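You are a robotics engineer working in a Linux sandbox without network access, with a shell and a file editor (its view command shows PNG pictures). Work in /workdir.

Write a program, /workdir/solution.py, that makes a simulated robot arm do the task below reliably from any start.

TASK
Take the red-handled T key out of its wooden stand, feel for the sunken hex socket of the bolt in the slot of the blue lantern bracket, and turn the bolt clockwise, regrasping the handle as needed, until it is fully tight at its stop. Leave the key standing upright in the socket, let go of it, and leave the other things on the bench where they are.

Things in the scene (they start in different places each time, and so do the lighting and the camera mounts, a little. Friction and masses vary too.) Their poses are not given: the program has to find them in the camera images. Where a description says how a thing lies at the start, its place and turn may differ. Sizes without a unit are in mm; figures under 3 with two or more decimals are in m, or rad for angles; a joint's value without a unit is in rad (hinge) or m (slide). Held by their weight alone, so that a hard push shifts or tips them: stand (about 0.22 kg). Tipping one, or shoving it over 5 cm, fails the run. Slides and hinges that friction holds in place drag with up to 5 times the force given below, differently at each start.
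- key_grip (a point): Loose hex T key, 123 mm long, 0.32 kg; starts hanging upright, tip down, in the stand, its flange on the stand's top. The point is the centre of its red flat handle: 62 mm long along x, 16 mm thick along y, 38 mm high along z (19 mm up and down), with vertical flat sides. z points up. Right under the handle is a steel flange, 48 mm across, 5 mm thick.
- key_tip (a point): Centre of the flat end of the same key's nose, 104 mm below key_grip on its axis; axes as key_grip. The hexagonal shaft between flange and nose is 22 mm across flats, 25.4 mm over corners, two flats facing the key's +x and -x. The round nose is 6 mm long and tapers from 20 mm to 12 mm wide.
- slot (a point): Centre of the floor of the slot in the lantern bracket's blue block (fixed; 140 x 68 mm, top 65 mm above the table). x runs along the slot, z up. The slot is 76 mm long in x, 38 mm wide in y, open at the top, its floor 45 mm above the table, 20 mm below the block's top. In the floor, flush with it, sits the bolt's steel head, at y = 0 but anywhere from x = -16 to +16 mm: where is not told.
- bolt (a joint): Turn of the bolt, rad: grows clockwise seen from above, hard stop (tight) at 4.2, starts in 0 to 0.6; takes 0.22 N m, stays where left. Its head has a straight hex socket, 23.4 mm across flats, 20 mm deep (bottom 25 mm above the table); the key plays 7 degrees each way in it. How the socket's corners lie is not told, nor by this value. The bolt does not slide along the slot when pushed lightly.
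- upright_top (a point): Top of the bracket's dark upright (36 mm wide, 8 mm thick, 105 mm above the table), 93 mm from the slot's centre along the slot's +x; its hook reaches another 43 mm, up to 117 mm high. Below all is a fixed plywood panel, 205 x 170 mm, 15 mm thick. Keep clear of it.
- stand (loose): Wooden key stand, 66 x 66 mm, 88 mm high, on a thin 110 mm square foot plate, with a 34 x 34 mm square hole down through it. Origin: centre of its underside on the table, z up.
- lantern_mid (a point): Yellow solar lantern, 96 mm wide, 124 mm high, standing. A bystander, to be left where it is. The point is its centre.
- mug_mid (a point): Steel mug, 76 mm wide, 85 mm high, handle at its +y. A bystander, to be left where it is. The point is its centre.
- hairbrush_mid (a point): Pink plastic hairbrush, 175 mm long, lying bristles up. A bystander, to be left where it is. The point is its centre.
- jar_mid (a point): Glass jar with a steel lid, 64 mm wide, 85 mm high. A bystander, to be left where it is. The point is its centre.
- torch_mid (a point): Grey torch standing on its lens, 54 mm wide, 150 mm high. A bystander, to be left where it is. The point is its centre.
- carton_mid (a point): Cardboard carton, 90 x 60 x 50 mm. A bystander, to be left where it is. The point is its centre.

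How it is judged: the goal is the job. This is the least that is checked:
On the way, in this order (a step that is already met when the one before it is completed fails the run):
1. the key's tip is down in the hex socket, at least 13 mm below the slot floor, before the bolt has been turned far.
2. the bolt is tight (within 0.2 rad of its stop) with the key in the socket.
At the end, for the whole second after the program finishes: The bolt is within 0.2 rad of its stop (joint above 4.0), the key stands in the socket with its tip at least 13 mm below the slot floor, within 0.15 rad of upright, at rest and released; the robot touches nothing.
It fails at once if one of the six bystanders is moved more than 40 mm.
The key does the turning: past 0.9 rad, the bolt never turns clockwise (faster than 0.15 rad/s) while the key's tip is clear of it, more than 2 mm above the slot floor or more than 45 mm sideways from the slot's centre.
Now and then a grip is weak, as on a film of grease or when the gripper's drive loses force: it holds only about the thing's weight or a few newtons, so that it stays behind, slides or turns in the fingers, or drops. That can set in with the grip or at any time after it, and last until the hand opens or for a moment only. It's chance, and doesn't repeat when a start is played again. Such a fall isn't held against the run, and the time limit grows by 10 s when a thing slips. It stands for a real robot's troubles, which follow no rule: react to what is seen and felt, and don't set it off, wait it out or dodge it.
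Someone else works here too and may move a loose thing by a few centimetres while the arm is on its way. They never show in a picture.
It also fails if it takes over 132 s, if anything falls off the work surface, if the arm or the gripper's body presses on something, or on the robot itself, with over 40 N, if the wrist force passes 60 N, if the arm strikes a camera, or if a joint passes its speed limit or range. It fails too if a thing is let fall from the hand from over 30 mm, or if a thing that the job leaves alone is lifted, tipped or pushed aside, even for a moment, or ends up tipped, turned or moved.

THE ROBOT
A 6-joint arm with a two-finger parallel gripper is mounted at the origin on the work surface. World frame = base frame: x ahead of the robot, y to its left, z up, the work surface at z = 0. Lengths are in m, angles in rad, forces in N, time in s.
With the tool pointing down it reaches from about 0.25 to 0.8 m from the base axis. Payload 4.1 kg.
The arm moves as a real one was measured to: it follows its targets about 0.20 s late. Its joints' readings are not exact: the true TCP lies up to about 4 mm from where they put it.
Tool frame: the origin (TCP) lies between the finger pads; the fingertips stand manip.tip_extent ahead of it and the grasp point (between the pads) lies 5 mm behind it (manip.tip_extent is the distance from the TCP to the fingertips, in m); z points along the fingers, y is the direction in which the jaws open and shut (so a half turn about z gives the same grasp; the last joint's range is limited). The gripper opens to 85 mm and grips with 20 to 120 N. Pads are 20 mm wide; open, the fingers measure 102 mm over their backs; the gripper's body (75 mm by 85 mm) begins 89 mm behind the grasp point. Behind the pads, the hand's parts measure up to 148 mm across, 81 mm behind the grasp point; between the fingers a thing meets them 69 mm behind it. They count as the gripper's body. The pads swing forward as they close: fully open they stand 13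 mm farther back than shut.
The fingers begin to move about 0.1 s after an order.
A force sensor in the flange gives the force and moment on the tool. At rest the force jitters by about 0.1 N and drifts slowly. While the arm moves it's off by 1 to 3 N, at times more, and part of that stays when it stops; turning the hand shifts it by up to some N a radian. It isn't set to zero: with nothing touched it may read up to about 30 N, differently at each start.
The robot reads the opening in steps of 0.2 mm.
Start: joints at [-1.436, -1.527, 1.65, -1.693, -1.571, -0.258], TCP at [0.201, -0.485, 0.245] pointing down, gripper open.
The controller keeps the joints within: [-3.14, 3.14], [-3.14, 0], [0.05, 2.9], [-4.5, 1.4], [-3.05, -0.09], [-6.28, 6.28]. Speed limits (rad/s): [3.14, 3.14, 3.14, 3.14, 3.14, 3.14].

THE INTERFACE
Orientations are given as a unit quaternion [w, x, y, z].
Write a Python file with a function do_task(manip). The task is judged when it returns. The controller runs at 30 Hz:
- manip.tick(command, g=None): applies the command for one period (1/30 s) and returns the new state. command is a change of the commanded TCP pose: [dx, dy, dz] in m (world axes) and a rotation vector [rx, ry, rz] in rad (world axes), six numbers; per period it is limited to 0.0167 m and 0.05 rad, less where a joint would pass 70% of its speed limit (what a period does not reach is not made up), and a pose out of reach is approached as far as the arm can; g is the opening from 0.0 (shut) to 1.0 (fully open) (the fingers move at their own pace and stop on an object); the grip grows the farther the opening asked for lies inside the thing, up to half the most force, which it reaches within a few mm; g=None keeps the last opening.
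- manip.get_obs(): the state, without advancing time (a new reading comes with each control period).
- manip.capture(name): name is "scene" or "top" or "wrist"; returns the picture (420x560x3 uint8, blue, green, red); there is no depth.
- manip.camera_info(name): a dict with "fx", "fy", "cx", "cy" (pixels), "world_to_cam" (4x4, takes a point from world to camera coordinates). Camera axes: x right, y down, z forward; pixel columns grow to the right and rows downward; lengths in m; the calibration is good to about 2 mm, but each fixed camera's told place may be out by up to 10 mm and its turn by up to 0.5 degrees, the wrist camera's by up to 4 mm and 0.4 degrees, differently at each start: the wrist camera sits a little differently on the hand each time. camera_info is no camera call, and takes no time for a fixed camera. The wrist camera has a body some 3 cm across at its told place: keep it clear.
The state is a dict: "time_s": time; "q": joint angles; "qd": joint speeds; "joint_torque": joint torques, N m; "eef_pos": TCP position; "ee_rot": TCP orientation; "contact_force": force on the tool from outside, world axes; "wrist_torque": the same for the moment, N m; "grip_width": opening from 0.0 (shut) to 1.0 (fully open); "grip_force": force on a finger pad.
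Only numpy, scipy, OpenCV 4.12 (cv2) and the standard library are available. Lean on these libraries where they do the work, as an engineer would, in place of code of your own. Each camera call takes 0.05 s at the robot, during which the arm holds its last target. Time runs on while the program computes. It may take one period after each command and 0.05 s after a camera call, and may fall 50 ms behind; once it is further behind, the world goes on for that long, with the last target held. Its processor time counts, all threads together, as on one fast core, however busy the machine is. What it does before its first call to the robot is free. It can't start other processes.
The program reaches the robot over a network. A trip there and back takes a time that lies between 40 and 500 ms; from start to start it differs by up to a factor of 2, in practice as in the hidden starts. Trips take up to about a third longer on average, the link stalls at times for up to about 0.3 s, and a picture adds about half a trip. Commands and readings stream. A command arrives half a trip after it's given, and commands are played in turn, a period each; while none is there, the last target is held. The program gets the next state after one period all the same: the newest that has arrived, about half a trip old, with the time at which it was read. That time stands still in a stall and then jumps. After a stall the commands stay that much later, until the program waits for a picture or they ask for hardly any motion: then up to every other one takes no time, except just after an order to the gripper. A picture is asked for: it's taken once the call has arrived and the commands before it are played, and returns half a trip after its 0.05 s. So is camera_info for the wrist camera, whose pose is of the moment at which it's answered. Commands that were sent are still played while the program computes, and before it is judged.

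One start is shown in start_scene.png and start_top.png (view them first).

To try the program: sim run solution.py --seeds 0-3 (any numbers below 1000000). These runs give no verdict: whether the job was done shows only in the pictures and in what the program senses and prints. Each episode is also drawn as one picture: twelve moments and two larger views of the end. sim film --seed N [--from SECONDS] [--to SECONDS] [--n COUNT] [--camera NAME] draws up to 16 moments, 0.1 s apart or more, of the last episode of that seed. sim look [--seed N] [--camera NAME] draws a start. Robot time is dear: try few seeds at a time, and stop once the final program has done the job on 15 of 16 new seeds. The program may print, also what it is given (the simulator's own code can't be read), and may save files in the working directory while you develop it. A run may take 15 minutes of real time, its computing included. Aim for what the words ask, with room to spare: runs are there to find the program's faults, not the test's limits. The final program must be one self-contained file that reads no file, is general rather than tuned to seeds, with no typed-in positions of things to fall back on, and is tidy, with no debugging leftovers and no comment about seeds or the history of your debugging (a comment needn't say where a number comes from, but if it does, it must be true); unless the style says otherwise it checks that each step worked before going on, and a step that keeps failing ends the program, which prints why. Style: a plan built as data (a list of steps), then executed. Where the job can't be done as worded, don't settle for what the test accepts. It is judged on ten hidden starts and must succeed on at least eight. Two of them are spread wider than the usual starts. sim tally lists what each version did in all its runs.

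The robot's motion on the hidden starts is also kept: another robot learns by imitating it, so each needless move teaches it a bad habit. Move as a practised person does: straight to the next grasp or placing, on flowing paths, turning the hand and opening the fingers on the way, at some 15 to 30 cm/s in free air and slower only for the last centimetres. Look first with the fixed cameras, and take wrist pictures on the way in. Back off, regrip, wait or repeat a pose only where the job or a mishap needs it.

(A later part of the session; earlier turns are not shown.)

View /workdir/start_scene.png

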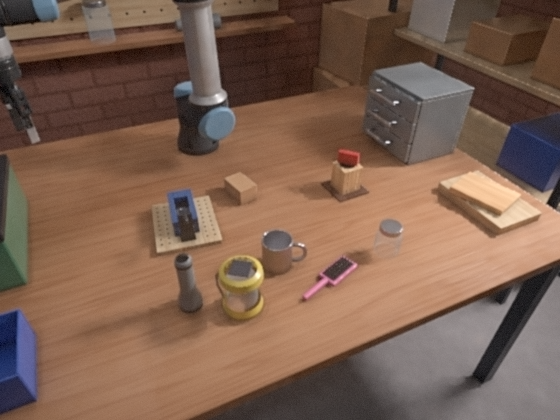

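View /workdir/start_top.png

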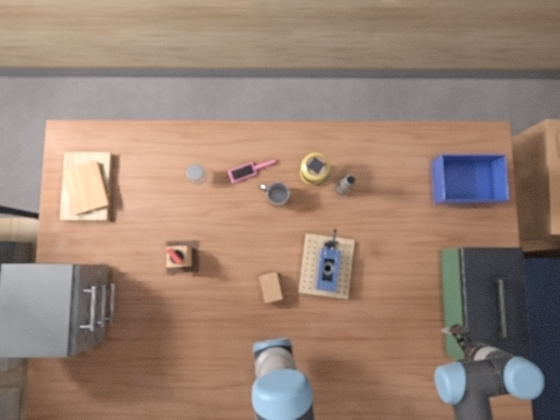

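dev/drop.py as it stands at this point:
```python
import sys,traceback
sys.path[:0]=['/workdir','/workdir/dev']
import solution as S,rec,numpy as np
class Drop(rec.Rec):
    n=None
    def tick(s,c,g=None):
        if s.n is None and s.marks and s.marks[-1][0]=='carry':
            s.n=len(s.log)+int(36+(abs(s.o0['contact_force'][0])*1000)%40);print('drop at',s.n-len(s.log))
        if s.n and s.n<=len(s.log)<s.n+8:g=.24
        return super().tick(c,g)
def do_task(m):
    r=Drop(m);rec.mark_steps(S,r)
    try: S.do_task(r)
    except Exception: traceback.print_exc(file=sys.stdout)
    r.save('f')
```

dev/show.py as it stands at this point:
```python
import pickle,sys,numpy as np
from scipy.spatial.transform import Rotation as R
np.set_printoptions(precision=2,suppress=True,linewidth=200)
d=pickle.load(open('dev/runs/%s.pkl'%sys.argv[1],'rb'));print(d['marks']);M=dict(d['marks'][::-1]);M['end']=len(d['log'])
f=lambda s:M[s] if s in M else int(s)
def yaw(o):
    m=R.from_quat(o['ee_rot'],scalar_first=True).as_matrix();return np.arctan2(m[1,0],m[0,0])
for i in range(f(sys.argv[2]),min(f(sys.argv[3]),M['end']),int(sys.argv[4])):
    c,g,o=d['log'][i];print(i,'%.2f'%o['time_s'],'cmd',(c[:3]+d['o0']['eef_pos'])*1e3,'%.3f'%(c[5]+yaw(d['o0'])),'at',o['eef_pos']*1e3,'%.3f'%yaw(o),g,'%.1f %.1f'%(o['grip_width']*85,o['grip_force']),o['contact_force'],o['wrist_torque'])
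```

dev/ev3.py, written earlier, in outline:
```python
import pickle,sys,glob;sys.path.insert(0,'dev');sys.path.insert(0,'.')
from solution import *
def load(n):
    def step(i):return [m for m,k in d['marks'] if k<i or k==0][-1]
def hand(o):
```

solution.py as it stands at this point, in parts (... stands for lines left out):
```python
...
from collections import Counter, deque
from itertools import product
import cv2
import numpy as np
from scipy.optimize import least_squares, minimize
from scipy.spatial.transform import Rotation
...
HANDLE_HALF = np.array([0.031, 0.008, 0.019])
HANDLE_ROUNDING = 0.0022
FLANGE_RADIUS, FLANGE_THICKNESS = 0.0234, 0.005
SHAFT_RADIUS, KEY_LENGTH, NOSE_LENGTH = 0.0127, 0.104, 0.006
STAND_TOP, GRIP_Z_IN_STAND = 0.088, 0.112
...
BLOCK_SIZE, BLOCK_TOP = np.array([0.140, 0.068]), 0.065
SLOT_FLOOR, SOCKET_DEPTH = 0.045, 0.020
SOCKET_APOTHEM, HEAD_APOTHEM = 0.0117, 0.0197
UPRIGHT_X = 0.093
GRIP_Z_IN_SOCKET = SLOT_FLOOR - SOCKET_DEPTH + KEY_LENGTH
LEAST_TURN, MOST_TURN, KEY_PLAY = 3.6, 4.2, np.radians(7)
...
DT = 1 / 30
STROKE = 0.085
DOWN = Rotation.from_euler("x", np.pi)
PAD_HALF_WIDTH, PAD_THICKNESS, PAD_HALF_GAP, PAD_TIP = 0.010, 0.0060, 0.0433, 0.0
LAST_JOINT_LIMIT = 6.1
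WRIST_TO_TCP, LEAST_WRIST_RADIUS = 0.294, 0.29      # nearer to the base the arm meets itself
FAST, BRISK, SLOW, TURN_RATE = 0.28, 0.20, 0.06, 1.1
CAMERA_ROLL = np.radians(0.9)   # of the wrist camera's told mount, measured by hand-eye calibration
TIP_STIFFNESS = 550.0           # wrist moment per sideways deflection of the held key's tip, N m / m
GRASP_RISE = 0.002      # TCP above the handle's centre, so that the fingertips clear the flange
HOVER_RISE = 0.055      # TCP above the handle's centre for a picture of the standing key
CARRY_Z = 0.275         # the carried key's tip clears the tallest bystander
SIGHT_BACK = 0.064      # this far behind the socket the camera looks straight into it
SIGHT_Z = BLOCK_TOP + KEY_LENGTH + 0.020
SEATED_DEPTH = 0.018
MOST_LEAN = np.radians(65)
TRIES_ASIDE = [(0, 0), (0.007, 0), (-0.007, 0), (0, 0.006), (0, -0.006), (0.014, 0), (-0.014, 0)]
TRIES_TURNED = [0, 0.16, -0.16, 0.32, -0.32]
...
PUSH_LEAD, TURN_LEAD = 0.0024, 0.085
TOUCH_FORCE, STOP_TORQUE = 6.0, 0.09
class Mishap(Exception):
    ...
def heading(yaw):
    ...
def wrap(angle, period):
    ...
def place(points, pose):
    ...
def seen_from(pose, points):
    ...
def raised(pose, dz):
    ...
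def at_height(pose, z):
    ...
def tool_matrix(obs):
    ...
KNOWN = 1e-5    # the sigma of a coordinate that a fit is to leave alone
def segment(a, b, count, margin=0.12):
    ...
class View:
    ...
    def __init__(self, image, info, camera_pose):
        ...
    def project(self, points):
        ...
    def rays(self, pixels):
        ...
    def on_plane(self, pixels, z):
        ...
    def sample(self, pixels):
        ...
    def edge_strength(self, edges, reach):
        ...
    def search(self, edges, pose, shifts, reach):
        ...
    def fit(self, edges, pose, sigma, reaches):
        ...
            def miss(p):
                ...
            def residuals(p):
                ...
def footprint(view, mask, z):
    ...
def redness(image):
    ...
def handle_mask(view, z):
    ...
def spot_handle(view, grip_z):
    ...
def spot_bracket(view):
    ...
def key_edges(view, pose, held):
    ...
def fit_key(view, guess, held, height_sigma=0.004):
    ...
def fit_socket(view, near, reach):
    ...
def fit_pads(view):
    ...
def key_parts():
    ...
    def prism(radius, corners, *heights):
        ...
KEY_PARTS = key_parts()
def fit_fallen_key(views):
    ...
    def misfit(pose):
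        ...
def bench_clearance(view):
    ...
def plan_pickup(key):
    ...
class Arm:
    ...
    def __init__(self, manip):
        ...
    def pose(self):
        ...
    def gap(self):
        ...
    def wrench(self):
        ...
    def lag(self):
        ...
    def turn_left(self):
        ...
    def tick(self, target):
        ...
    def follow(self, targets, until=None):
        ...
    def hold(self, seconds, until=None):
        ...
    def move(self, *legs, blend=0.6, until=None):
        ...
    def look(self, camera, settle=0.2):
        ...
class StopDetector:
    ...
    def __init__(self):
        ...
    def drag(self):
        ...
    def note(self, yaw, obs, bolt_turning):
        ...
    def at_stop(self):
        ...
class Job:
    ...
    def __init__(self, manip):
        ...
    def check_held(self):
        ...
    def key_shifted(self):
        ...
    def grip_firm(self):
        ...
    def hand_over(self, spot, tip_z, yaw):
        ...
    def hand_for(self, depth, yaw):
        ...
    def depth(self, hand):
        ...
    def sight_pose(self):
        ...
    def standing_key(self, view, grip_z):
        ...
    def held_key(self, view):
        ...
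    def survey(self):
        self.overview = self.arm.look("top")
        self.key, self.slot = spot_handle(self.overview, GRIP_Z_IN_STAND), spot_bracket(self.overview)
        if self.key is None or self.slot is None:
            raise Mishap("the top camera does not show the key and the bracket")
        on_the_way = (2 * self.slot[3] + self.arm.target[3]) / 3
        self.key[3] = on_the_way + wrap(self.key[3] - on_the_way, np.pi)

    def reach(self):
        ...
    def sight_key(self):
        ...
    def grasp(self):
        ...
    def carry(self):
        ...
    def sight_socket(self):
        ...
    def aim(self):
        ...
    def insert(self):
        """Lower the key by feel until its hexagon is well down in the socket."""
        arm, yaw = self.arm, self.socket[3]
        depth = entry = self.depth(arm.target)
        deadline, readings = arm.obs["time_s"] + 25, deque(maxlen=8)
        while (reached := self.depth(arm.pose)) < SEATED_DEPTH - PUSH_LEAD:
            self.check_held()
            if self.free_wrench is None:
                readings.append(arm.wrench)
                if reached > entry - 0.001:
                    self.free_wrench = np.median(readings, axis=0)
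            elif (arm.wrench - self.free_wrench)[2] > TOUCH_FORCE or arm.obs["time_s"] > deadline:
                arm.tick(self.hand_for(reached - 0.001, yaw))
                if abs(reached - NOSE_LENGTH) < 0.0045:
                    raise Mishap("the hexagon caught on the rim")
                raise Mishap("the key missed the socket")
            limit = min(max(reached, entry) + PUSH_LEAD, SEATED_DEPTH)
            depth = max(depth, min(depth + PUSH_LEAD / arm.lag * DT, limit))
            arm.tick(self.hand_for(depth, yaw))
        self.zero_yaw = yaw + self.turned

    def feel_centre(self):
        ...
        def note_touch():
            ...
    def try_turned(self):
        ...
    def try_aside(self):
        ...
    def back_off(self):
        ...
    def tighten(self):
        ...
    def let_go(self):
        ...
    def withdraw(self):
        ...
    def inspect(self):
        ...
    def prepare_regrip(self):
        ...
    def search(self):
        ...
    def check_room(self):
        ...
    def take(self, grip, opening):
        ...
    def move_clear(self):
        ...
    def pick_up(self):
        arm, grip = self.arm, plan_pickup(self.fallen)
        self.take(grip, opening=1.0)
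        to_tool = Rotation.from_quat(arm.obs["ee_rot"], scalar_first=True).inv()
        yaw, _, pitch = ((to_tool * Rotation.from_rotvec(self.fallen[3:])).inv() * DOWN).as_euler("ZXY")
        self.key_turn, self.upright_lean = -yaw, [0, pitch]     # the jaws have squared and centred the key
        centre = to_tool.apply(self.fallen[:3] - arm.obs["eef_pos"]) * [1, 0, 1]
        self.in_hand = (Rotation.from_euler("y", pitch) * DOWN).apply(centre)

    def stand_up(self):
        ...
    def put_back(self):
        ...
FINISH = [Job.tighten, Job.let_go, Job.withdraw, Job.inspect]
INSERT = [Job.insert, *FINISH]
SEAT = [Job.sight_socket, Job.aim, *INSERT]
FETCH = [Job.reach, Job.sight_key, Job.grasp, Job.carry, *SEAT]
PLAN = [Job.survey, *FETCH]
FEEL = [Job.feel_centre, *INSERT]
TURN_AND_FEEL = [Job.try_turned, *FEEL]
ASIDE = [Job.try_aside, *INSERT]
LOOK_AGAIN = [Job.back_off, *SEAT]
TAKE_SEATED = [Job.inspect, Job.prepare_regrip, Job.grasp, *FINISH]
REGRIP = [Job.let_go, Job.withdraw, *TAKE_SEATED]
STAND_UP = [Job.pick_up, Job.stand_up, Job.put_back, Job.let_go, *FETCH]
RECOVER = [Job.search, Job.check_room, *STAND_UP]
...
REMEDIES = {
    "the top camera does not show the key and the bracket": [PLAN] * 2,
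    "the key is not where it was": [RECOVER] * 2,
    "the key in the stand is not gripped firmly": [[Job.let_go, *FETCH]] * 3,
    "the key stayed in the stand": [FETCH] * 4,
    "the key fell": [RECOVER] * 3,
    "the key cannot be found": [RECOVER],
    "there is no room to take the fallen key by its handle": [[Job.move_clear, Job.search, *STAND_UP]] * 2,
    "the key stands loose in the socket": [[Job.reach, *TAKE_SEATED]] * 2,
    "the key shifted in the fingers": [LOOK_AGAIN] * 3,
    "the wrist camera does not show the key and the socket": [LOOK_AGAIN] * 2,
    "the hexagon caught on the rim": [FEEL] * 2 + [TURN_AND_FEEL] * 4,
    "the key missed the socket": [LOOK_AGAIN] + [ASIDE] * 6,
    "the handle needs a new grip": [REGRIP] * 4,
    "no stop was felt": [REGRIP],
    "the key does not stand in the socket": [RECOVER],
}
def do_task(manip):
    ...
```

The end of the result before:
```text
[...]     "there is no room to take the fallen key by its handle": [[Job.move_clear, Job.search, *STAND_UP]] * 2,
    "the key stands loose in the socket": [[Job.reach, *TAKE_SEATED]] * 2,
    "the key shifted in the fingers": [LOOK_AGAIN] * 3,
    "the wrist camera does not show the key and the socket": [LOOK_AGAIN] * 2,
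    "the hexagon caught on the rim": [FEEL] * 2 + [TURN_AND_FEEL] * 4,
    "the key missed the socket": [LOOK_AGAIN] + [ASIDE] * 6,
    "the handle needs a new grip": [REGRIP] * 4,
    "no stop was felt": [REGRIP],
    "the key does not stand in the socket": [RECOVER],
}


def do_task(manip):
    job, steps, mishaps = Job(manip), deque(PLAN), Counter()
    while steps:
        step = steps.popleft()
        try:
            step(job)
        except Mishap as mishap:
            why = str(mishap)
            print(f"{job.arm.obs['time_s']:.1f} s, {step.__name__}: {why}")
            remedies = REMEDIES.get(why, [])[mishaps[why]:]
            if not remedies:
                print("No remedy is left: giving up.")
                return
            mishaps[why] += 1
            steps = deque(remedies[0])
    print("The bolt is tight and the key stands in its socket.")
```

```bash
cd /workdir && python3 - <<'E'
s=open('solution.py').read()
def rep(a,b,n=1):
    global s
    assert s.count(a)==n,(a,s.count(a))
    s=s.replace(a,b)
rep('''                if abs(reached - NOSE_LENGTH) < 0.0045:
''','''                if self.key_shifted():
                    raise Mishap("the key shifted in the fingers")
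                if abs(reached - NOSE_LENGTH) < 0.0045:
''')
rep('''        self.key[3] = on_the_way + wrap(self.key[3] - on_the_way, np.pi)
''','''        self.key[3] = on_the_way + wrap(self.key[3] - on_the_way, np.pi)
        self.stand = self.key
''')
rep("# the jaws have squared and centred the key","# the jaws have centred the key and taken out its roll")
rep('''        self.key_turn, self.upright_lean = -yaw, [0, pitch]     # the jaws have centred the key and taken out its roll
''','''        self.key_turn, self.upright_lean = -yaw, [0, pitch]     # closing takes out the roll and centres the key
''')
open('solution.py','w').write(s)
E
sim run dev/drop.py --seeds 17-17; sim run dev/drop.py --seeds 23-25
```

```text
seed 17: ran (94.54 s, 1.38 s of it while the program computed)
  peaks (forces smoothed over 0.04 s; joint_speed as a share of its limit): {'wrist_N': 28.4, 'joint_speed': 0.41}
  printed:
    drop at 42
    8.9 s, carry: the key fell
    16.0 s, check_room: there is no room to take the fallen key by its handle
    Felt the stop after 4.47 rad of turning against 0.88 N m.
    The bolt is tight and the key stands in its socket.
    /workdir/dev/runs/f_188_65.pkl
seed 17 drawn, picture: /workdir/pics/film_56_17.png
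1 run
seed 23: ran (101.58 s, 1.88 s of it while the program computed)
  peaks (forces smoothed over 0.04 s; joint_speed as a share of its limit): {'wrist_N': 19.48, 'joint_speed': 0.49}
  printed:
    drop at 43
    9.7 s, carry: the key fell
    17.4 s, check_room: there is no room to take the fallen key by its handle
    Felt the stop after 4.20 rad of turning against 0.62 N m.
    The bolt is tight and the key stands in its socket.
    /workdir/dev/runs/f_195_21.pkl
seed 24: ran (35.49 s, 0.09 s of it while the program computed)
  peaks (forces smoothed over 0.04 s; joint_speed as a share of its limit): {'wrist_N': 15.72, 'joint_speed': 0.35}
  printed:
    drop at 56
    6.4 s, carry: the key stayed in the stand
    18.6 s, insert: the hexagon caught on the rim
    Felt the stop after 4.03 rad of turning against 0.25 N m.
    The bolt is tight and the key stands in its socket.
    /workdir/dev/runs/f_27_65.pkl
seed 25: ran (83.99 s, 1.43 s of it while the program computed)
  peaks (forces smoothed over 0.04 s; joint_speed as a share of its limit): {'wrist_N': 13.51, 'joint_speed': 0.48}
  printed:
    drop at 51
    9.4 s, carry: the key fell
    16.6 s, check_room: there is no room to take the fallen key by its handle
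    Felt the stop after 4.09 rad of turning against 0.53 N m.
    The bolt is tight and the key stands in its socket.
    /workdir/dev/runs/f_13_5.pkl
seed 23 drawn, picture: /workdir/pics/film_59_23.png
seed 24 drawn, picture: /workdir/pics/film_59_24.png
seed 25 drawn, picture: /workdir/pics/film_59_25.png
3 run
```

View /workdir/pics/film_59_23.png

```bash
cd /workdir && sim tally | tail -6; python3 dev/show.py f_27_65 reach end 1000 | head -1
```

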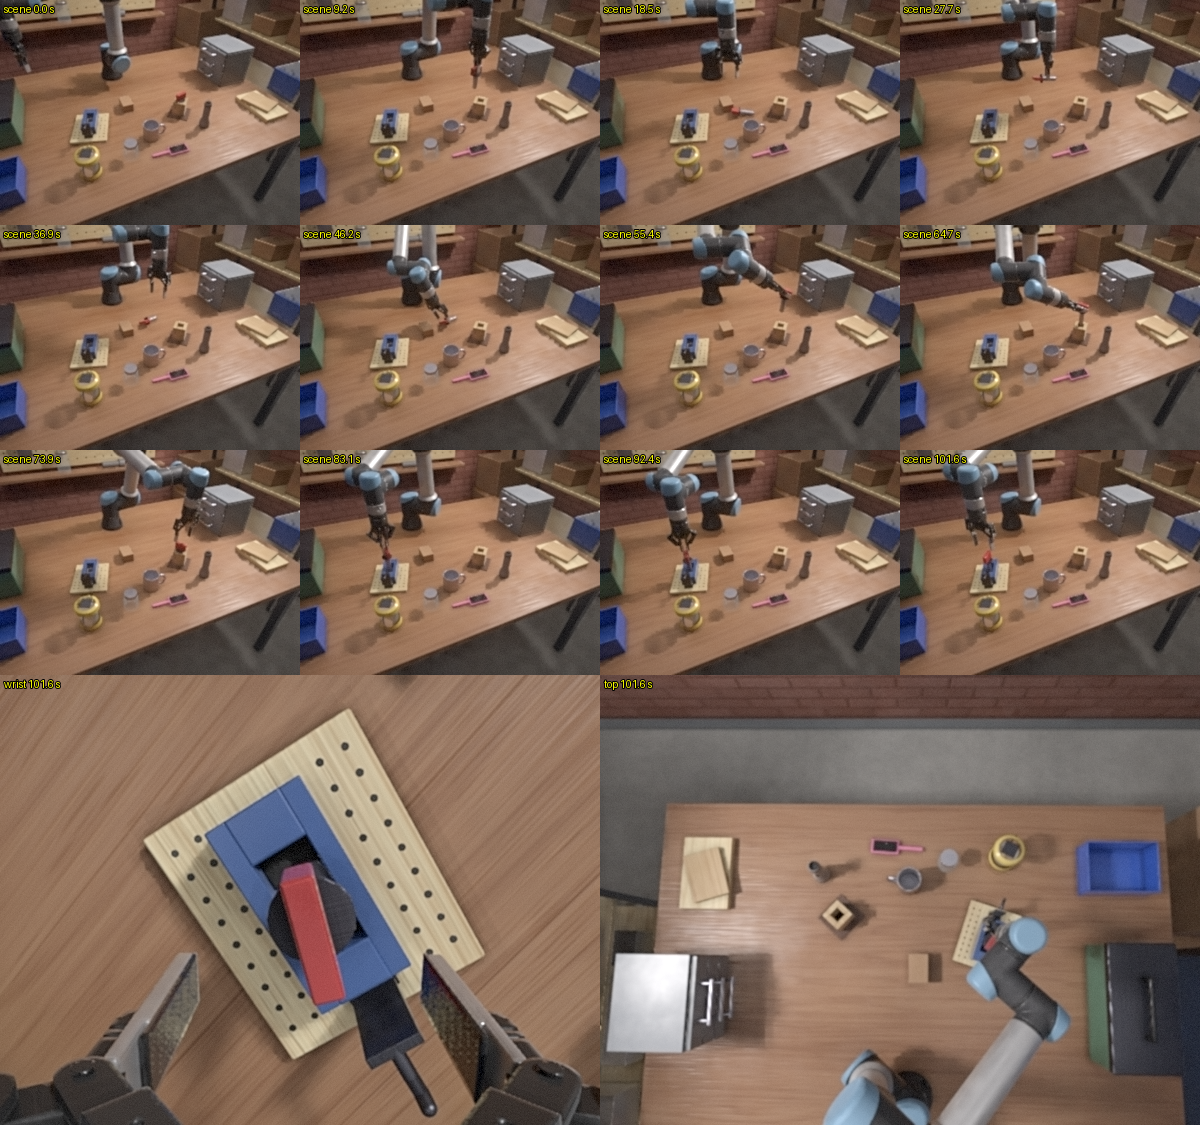

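```text
version 7, dev/run.py: 8 runs, on seeds 5-12; peak wrist force 8 N, highest fall 0 mm, largest shift of a thing to be left alone 0 mm
version 8, dev/drop.py: 6 runs, on seeds 13-18; peak wrist force 7 N, highest fall 135 mm, largest shift of a thing to be left alone 14 mm
version 9, dev/drop.py: 16 runs, on seeds 15-18; peak wrist force 61 N, highest fall 145 mm, largest shift of a thing to be left alone 24 mm
version 10, dev/weak.py: 4 runs, on seeds 19-22; peak wrist force 10 N, highest fall 0 mm, largest shift of a thing to be left alone 0 mm
version 11, dev/drop.py: 4 runs, on seeds 17,23-25; peak wrist force 28 N, highest fall 135 mm, largest shift of a thing to be left alone 2 mm
The program as it stands hasn't run.
[('survey', 0), ('reach', 0), ('sight_key', 57), ('grasp', 63), ('carry', 122), ('reach', 152), ('sight_key', 183), ('grasp', 189), ('carry', 247), ('sight_socket', 364), ('aim', 370), ('insert', 409), ('feel_centre', 483), ('insert', 568), ('tighten', 660), ('let_go', 890), ('withdraw', 907), ('inspect', 926)]
```

```bash
cd /workdir && sim run solution.py --seeds 100-105
```

```text
seed 100: ran (26.91 s, 0.08 s of it while the program computed)
  peaks (forces smoothed over 0.04 s; joint_speed as a share of its limit): {'wrist_N': 7.11, 'joint_speed': 0.35}
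  printed:
    Felt the stop after 4.08 rad of turning against 0.55 N m.
    The bolt is tight and the key stands in its socket.
seed 101: ran (33.9 s, 0.07 s of it while the program computed)
  peaks (forces smoothed over 0.04 s; joint_speed as a share of its limit): {'wrist_N': 6.33, 'joint_speed': 0.35}
  printed:
    7.0 s, carry: the key stayed in the stand
    Felt the stop after 4.09 rad of turning against 0.58 N m.
    The bolt is tight and the key stands in its socket.
seed 102: ran (27.03 s, 0.07 s of it while the program computed)
  peaks (forces smoothed over 0.04 s; joint_speed as a share of its limit): {'wrist_N': 6.37, 'joint_speed': 0.35}
  printed:
    Felt the stop after 3.85 rad of turning against 0.78 N m.
    The bolt is tight and the key stands in its socket.
seed 103: ran (27.24 s, 0.07 s of it while the program computed)
  peaks (forces smoothed over 0.04 s; joint_speed as a share of its limit): {'wrist_N': 7.05, 'joint_speed': 0.35}
  printed:
    Felt the stop after 4.32 rad of turning against 0.37 N m.
    The bolt is tight and the key stands in its socket.
seed 104: ran (27.57 s, 0.07 s of it while the program computed)
  peaks (forces smoothed over 0.04 s; joint_speed as a share of its limit): {'wrist_N': 5.89, 'joint_speed': 0.35}
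  printed:
    Felt the stop after 4.12 rad of turning against 0.38 N m.
    The bolt is tight and the key stands in its socket.
seed 105: ran (29.72 s, 0.06 s of it while the program computed)
  peaks (forces smoothed over 0.04 s; joint_speed as a share of its limit): {'wrist_N': 5.43, 'joint_speed': 0.35}
  printed:
    Felt the stop after 4.12 rad of turning against 0.70 N m.
    The bolt is tight and the key stands in its socket.
seed 100 drawn, picture: /workdir/pics/film_65_100.png
seed 101 drawn, picture: /workdir/pics/film_65_101.png
seed 102 drawn, picture: /workdir/pics/film_65_102.png
seed 103 drawn, picture: /workdir/pics/film_65_103.png
seed 104 drawn, picture: /workdir/pics/film_65_104.png
seed 105 drawn, picture: /workdir/pics/film_65_105.png
6 run
```

View /workdir/pics/film_65_101.png

```bash
cd /workdir && sim run solution.py --seeds 106-110
```

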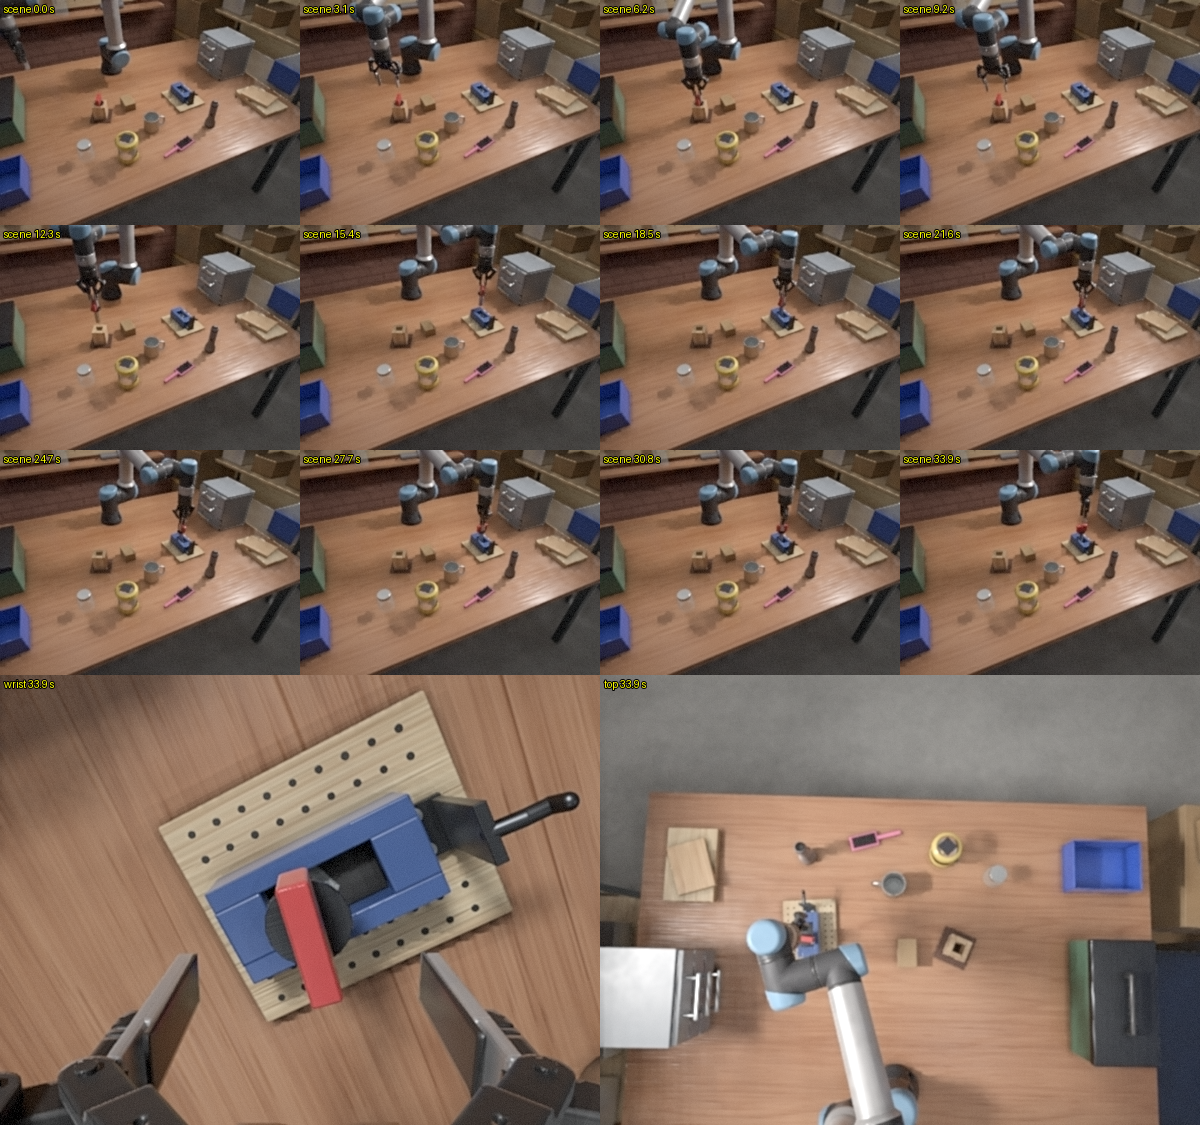

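```text
seed 106: ran (31.58 s, 0.12 s of it while the program computed)
  peaks (forces smoothed over 0.04 s; joint_speed as a share of its limit): {'wrist_N': 6.51, 'joint_speed': 0.35}
  printed:
    Felt the stop after 4.41 rad of turning against 0.65 N m.
    The bolt is tight and the key stands in its socket.
seed 107: ran (31.21 s, 0.13 s of it while the program computed)
  peaks (forces smoothed over 0.04 s; joint_speed as a share of its limit): {'wrist_N': 9.08, 'joint_speed': 0.35}
  printed:
    15.2 s, insert: the hexagon caught on the rim
    Felt the stop after 3.85 rad of turning against 0.64 N m.
    The bolt is tight and the key stands in its socket.
seed 108: ran (27.77 s, 0.07 s of it while the program computed)
  peaks (forces smoothed over 0.04 s; joint_speed as a share of its limit): {'wrist_N': 5.46, 'joint_speed': 0.35}
  printed:
    Felt the stop after 4.31 rad of turning against 0.59 N m.
    The bolt is tight and the key stands in its socket.
seed 109: ran (26.08 s, 0.07 s of it while the program computed)
  peaks (forces smoothed over 0.04 s; joint_speed as a share of its limit): {'wrist_N': 5.92, 'joint_speed': 0.35}
  printed:
    Felt the stop after 3.93 rad of turning against 0.44 N m.
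    The bolt is tight and the key stands in its socket.
seed 110: ran (25.32 s, 0.11 s of it while the program computed)
  peaks (forces smoothed over 0.04 s; joint_speed as a share of its limit): {'wrist_N': 7.06, 'joint_speed': 0.35}
  printed:
    Felt the stop after 4.12 rad of turning against 1.03 N m.
    The bolt is tight and the key stands in its socket.
seed 106 drawn, picture: /workdir/pics/film_70_106.png
seed 107 drawn, picture: /workdir/pics/film_70_107.png
seed 108 drawn, picture: /workdir/pics/film_70_108.png
seed 109 drawn, picture: /workdir/pics/film_70_109.png
seed 110 drawn, picture: /workdir/pics/film_70_110.png
5 run
```

```bash
cd /workdir && sim run solution.py --seeds 111-115
```

```bash
cd /workdir && cat > dev/ev5.py <<'E'
from ev3 import *
for n in sorted(glob.glob('dev/runs/[dfw]_*')):
    d,info,X,P=load(n)
    if 'inspect' not in P: continue
    M=dict(d['marks']);pads,q=fit_pads(View(P['sight_key'][0]['im'],info,X));X[:3,3]-=pads[:3]
    p=P['inspect'][-1];v=View(p['im'],info,tool_matrix(p['o'])@X);k,m=fit_key(v,spot_handle(v,.129),False)
    h=hand(d['log'][M['let_go']-1][2])[3]
    print(n[9:],'key is back from the felt stop by %.3f rad'%wrap(k[3]-h,np.pi),'drag %.2f'%np.median([o['joint_torque'][5] for _,_,o in d['log'][M['tighten']:M['let_go']]]))
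E
python3 dev/ev5.py
```

```text
seed 111: ran (26.48 s, 0.07 s of it while the program computed)
  peaks (forces smoothed over 0.04 s; joint_speed as a share of its limit): {'wrist_N': 6.11, 'joint_speed': 0.35}
  printed:
    Felt the stop after 3.94 rad of turning against 1.02 N m.
    The bolt is tight and the key stands in its socket.
seed 112: ran (28.5 s, 0.07 s of it while the program computed)
  peaks (forces smoothed over 0.04 s; joint_speed as a share of its limit): {'wrist_N': 6.83, 'joint_speed': 0.35}
  printed:
    Felt the stop after 4.09 rad of turning against 0.46 N m.
    The bolt is tight and the key stands in its socket.
seed 113: ran (26.16 s, 0.07 s of it while the program computed)
  peaks (forces smoothed over 0.04 s; joint_speed as a share of its limit): {'wrist_N': 6.23, 'joint_speed': 0.35}
  printed:
    Felt the stop after 3.98 rad of turning against 0.57 N m.
    The bolt is tight and the key stands in its socket.
seed 114: ran (22.82 s, 0.12 s of it while the program computed)
  peaks (forces smoothed over 0.04 s; joint_speed as a share of its limit): {'wrist_N': 5.59, 'joint_speed': 0.35}
  printed:
    Felt the stop after 3.75 rad of turning against 0.28 N m.
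    The bolt is tight and the key stands in its socket.
seed 115: ran (30.13 s, 0.05 s of it while the program computed)
  peaks (forces smoothed over 0.04 s; joint_speed as a share of its limit): {'wrist_N': 14.09, 'joint_speed': 0.35}
  printed:
    13.9 s, insert: the hexagon caught on the rim
    Felt the stop after 3.99 rad of turning against 0.33 N m.
    The bolt is tight and the key stands in its socket.
seed 111 drawn, picture: /workdir/pics/film_75_111.png
seed 112 drawn, picture: /workdir/pics/film_75_112.png
seed 113 drawn, picture: /workdir/pics/film_75_113.png
seed 114 drawn, picture: /workdir/pics/film_75_114.png
seed 115 drawn, picture: /workdir/pics/film_75_115.png
5 run
```

```text
d_112_87.pkl key is back from the felt stop by 0.194 rad drag 1.02
d_32_33.pkl key is back from the felt stop by 0.173 rad drag 0.87
d_3_122.pkl key is back from the felt stop by 0.181 rad drag 0.95
d_40_15.pkl key is back from the felt stop by 0.107 rad drag 0.42
d_49_145.pkl key is back from the felt stop by 0.178 rad drag 0.85
d_61_48.pkl key is back from the felt stop by 0.156 rad drag 0.92
d_74_21.pkl key is back from the felt stop by 0.195 rad drag 0.69
d_75_105.pkl key is back from the felt stop by 0.116 rad drag 0.41
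f_13_5.pkl key is back from the felt stop by 0.104 rad drag 0.53
f_188_65.pkl key is back from the felt stop by 0.161 rad drag 0.87
f_195_21.pkl key is back from the felt stop by 0.173 rad drag 0.62
f_27_65.pkl key is back from the felt stop by 0.169 rad drag 0.25
f_32_65.pkl key is back from the felt stop by 0.234 rad drag 0.98
f_80_10.pkl key is back from the felt stop by 0.121 rad drag 0.59
f_83_90.pkl key is back from the felt stop by 0.229 rad drag 0.93
w_160_31.pkl key is back from the felt stop by 0.241 rad drag 0.63
w_61_272.pkl key is back from the felt stop by 0.179 rad drag 0.58
w_62_161.pkl key is back from the felt stop by 0.163 rad drag 0.68
w_94_12.pkl key is back from the felt stop by 0.091 rad drag 0.26
```

```bash
cd /workdir && python3 -c "
import cv2,numpy as np,glob
ims=[]
for s in range(100,116):
    im=cv2.imread(glob.glob('pics/film_*_%d.png'%s)[0]);e=cv2.resize(im[675:],None,fx=.4,fy=.4,interpolation=cv2.INTER_AREA)
    sc=cv2.resize(np.hstack([im[:225,:300],im[450:675,900:]]),(480,180),interpolation=cv2.INTER_AREA)
    t=np.vstack([sc,e]);cv2.putText(t,str(s),(5,205),0,.7,(255,255,255),2);ims.append(t)
cv2.imwrite('dev/a.png',np.vstack([np.hstack(ims[i:i+4]) for i in range(0,16,4)]))"; sim tally | tail -3; grep -n -i -E 'seed|debug|marks|open\(' solution.py; awk 'length>120' solution.py | wc -l
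```

View /workdir/dev/a.png

```text
version 10, dev/weak.py: 4 runs, on seeds 19-22; peak wrist force 10 N, highest fall 0 mm, largest shift of a thing to be left alone 0 mm
version 11, dev/drop.py: 4 runs, on seeds 17,23-25; peak wrist force 28 N, highest fall 135 mm, largest shift of a thing to be left alone 2 mm
version 12, solution.py as it stands: 16 runs, on seeds 100-115; peak wrist force 14 N, highest fall 0 mm, largest shift of a thing to be left alone 0 mm
0
```

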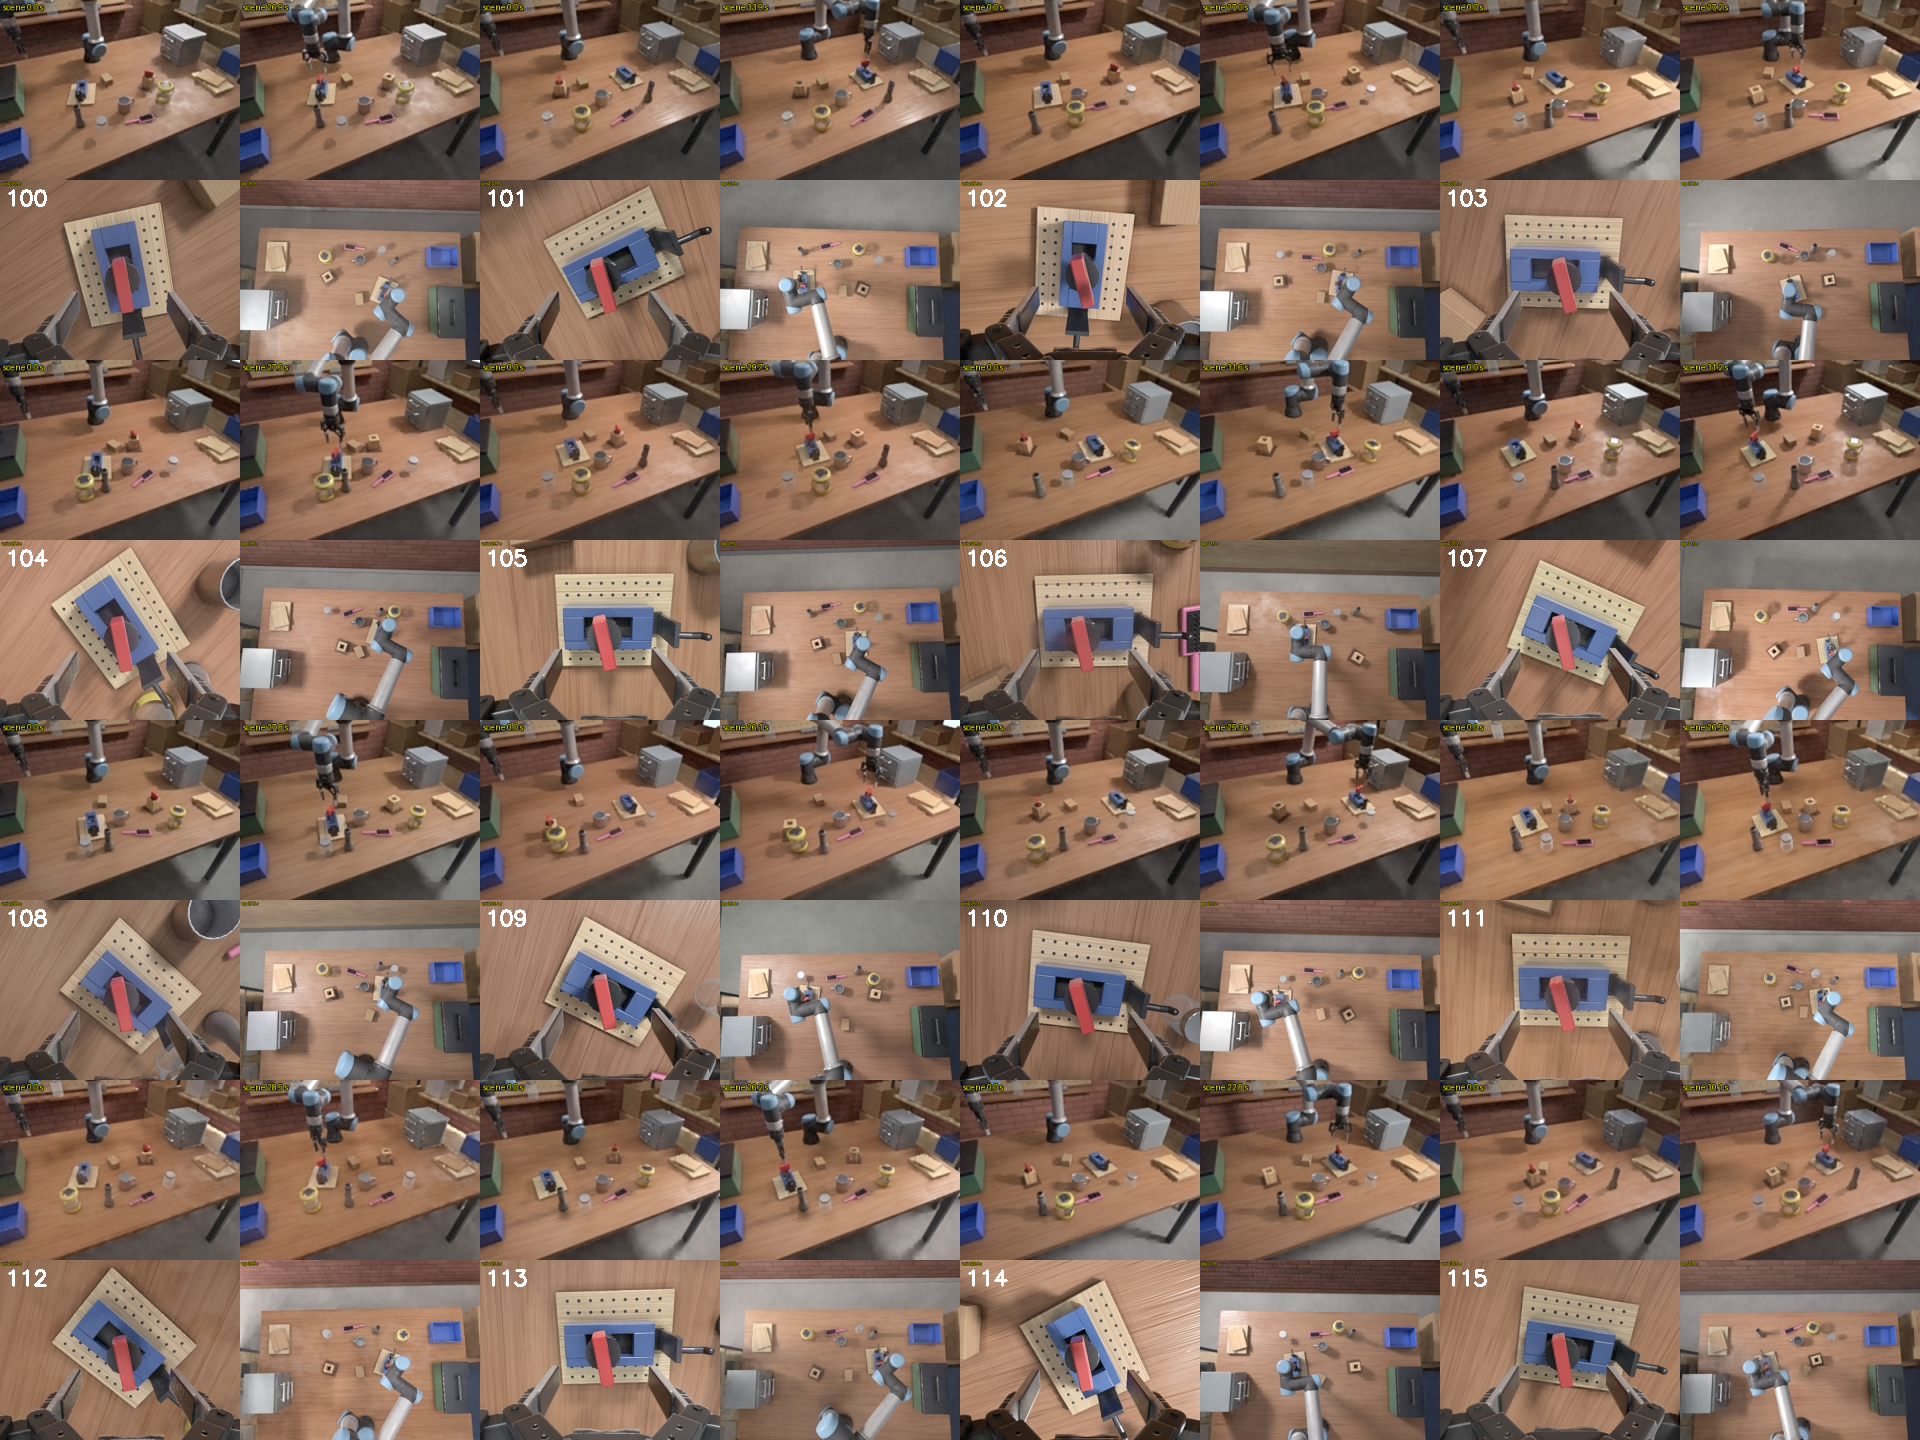

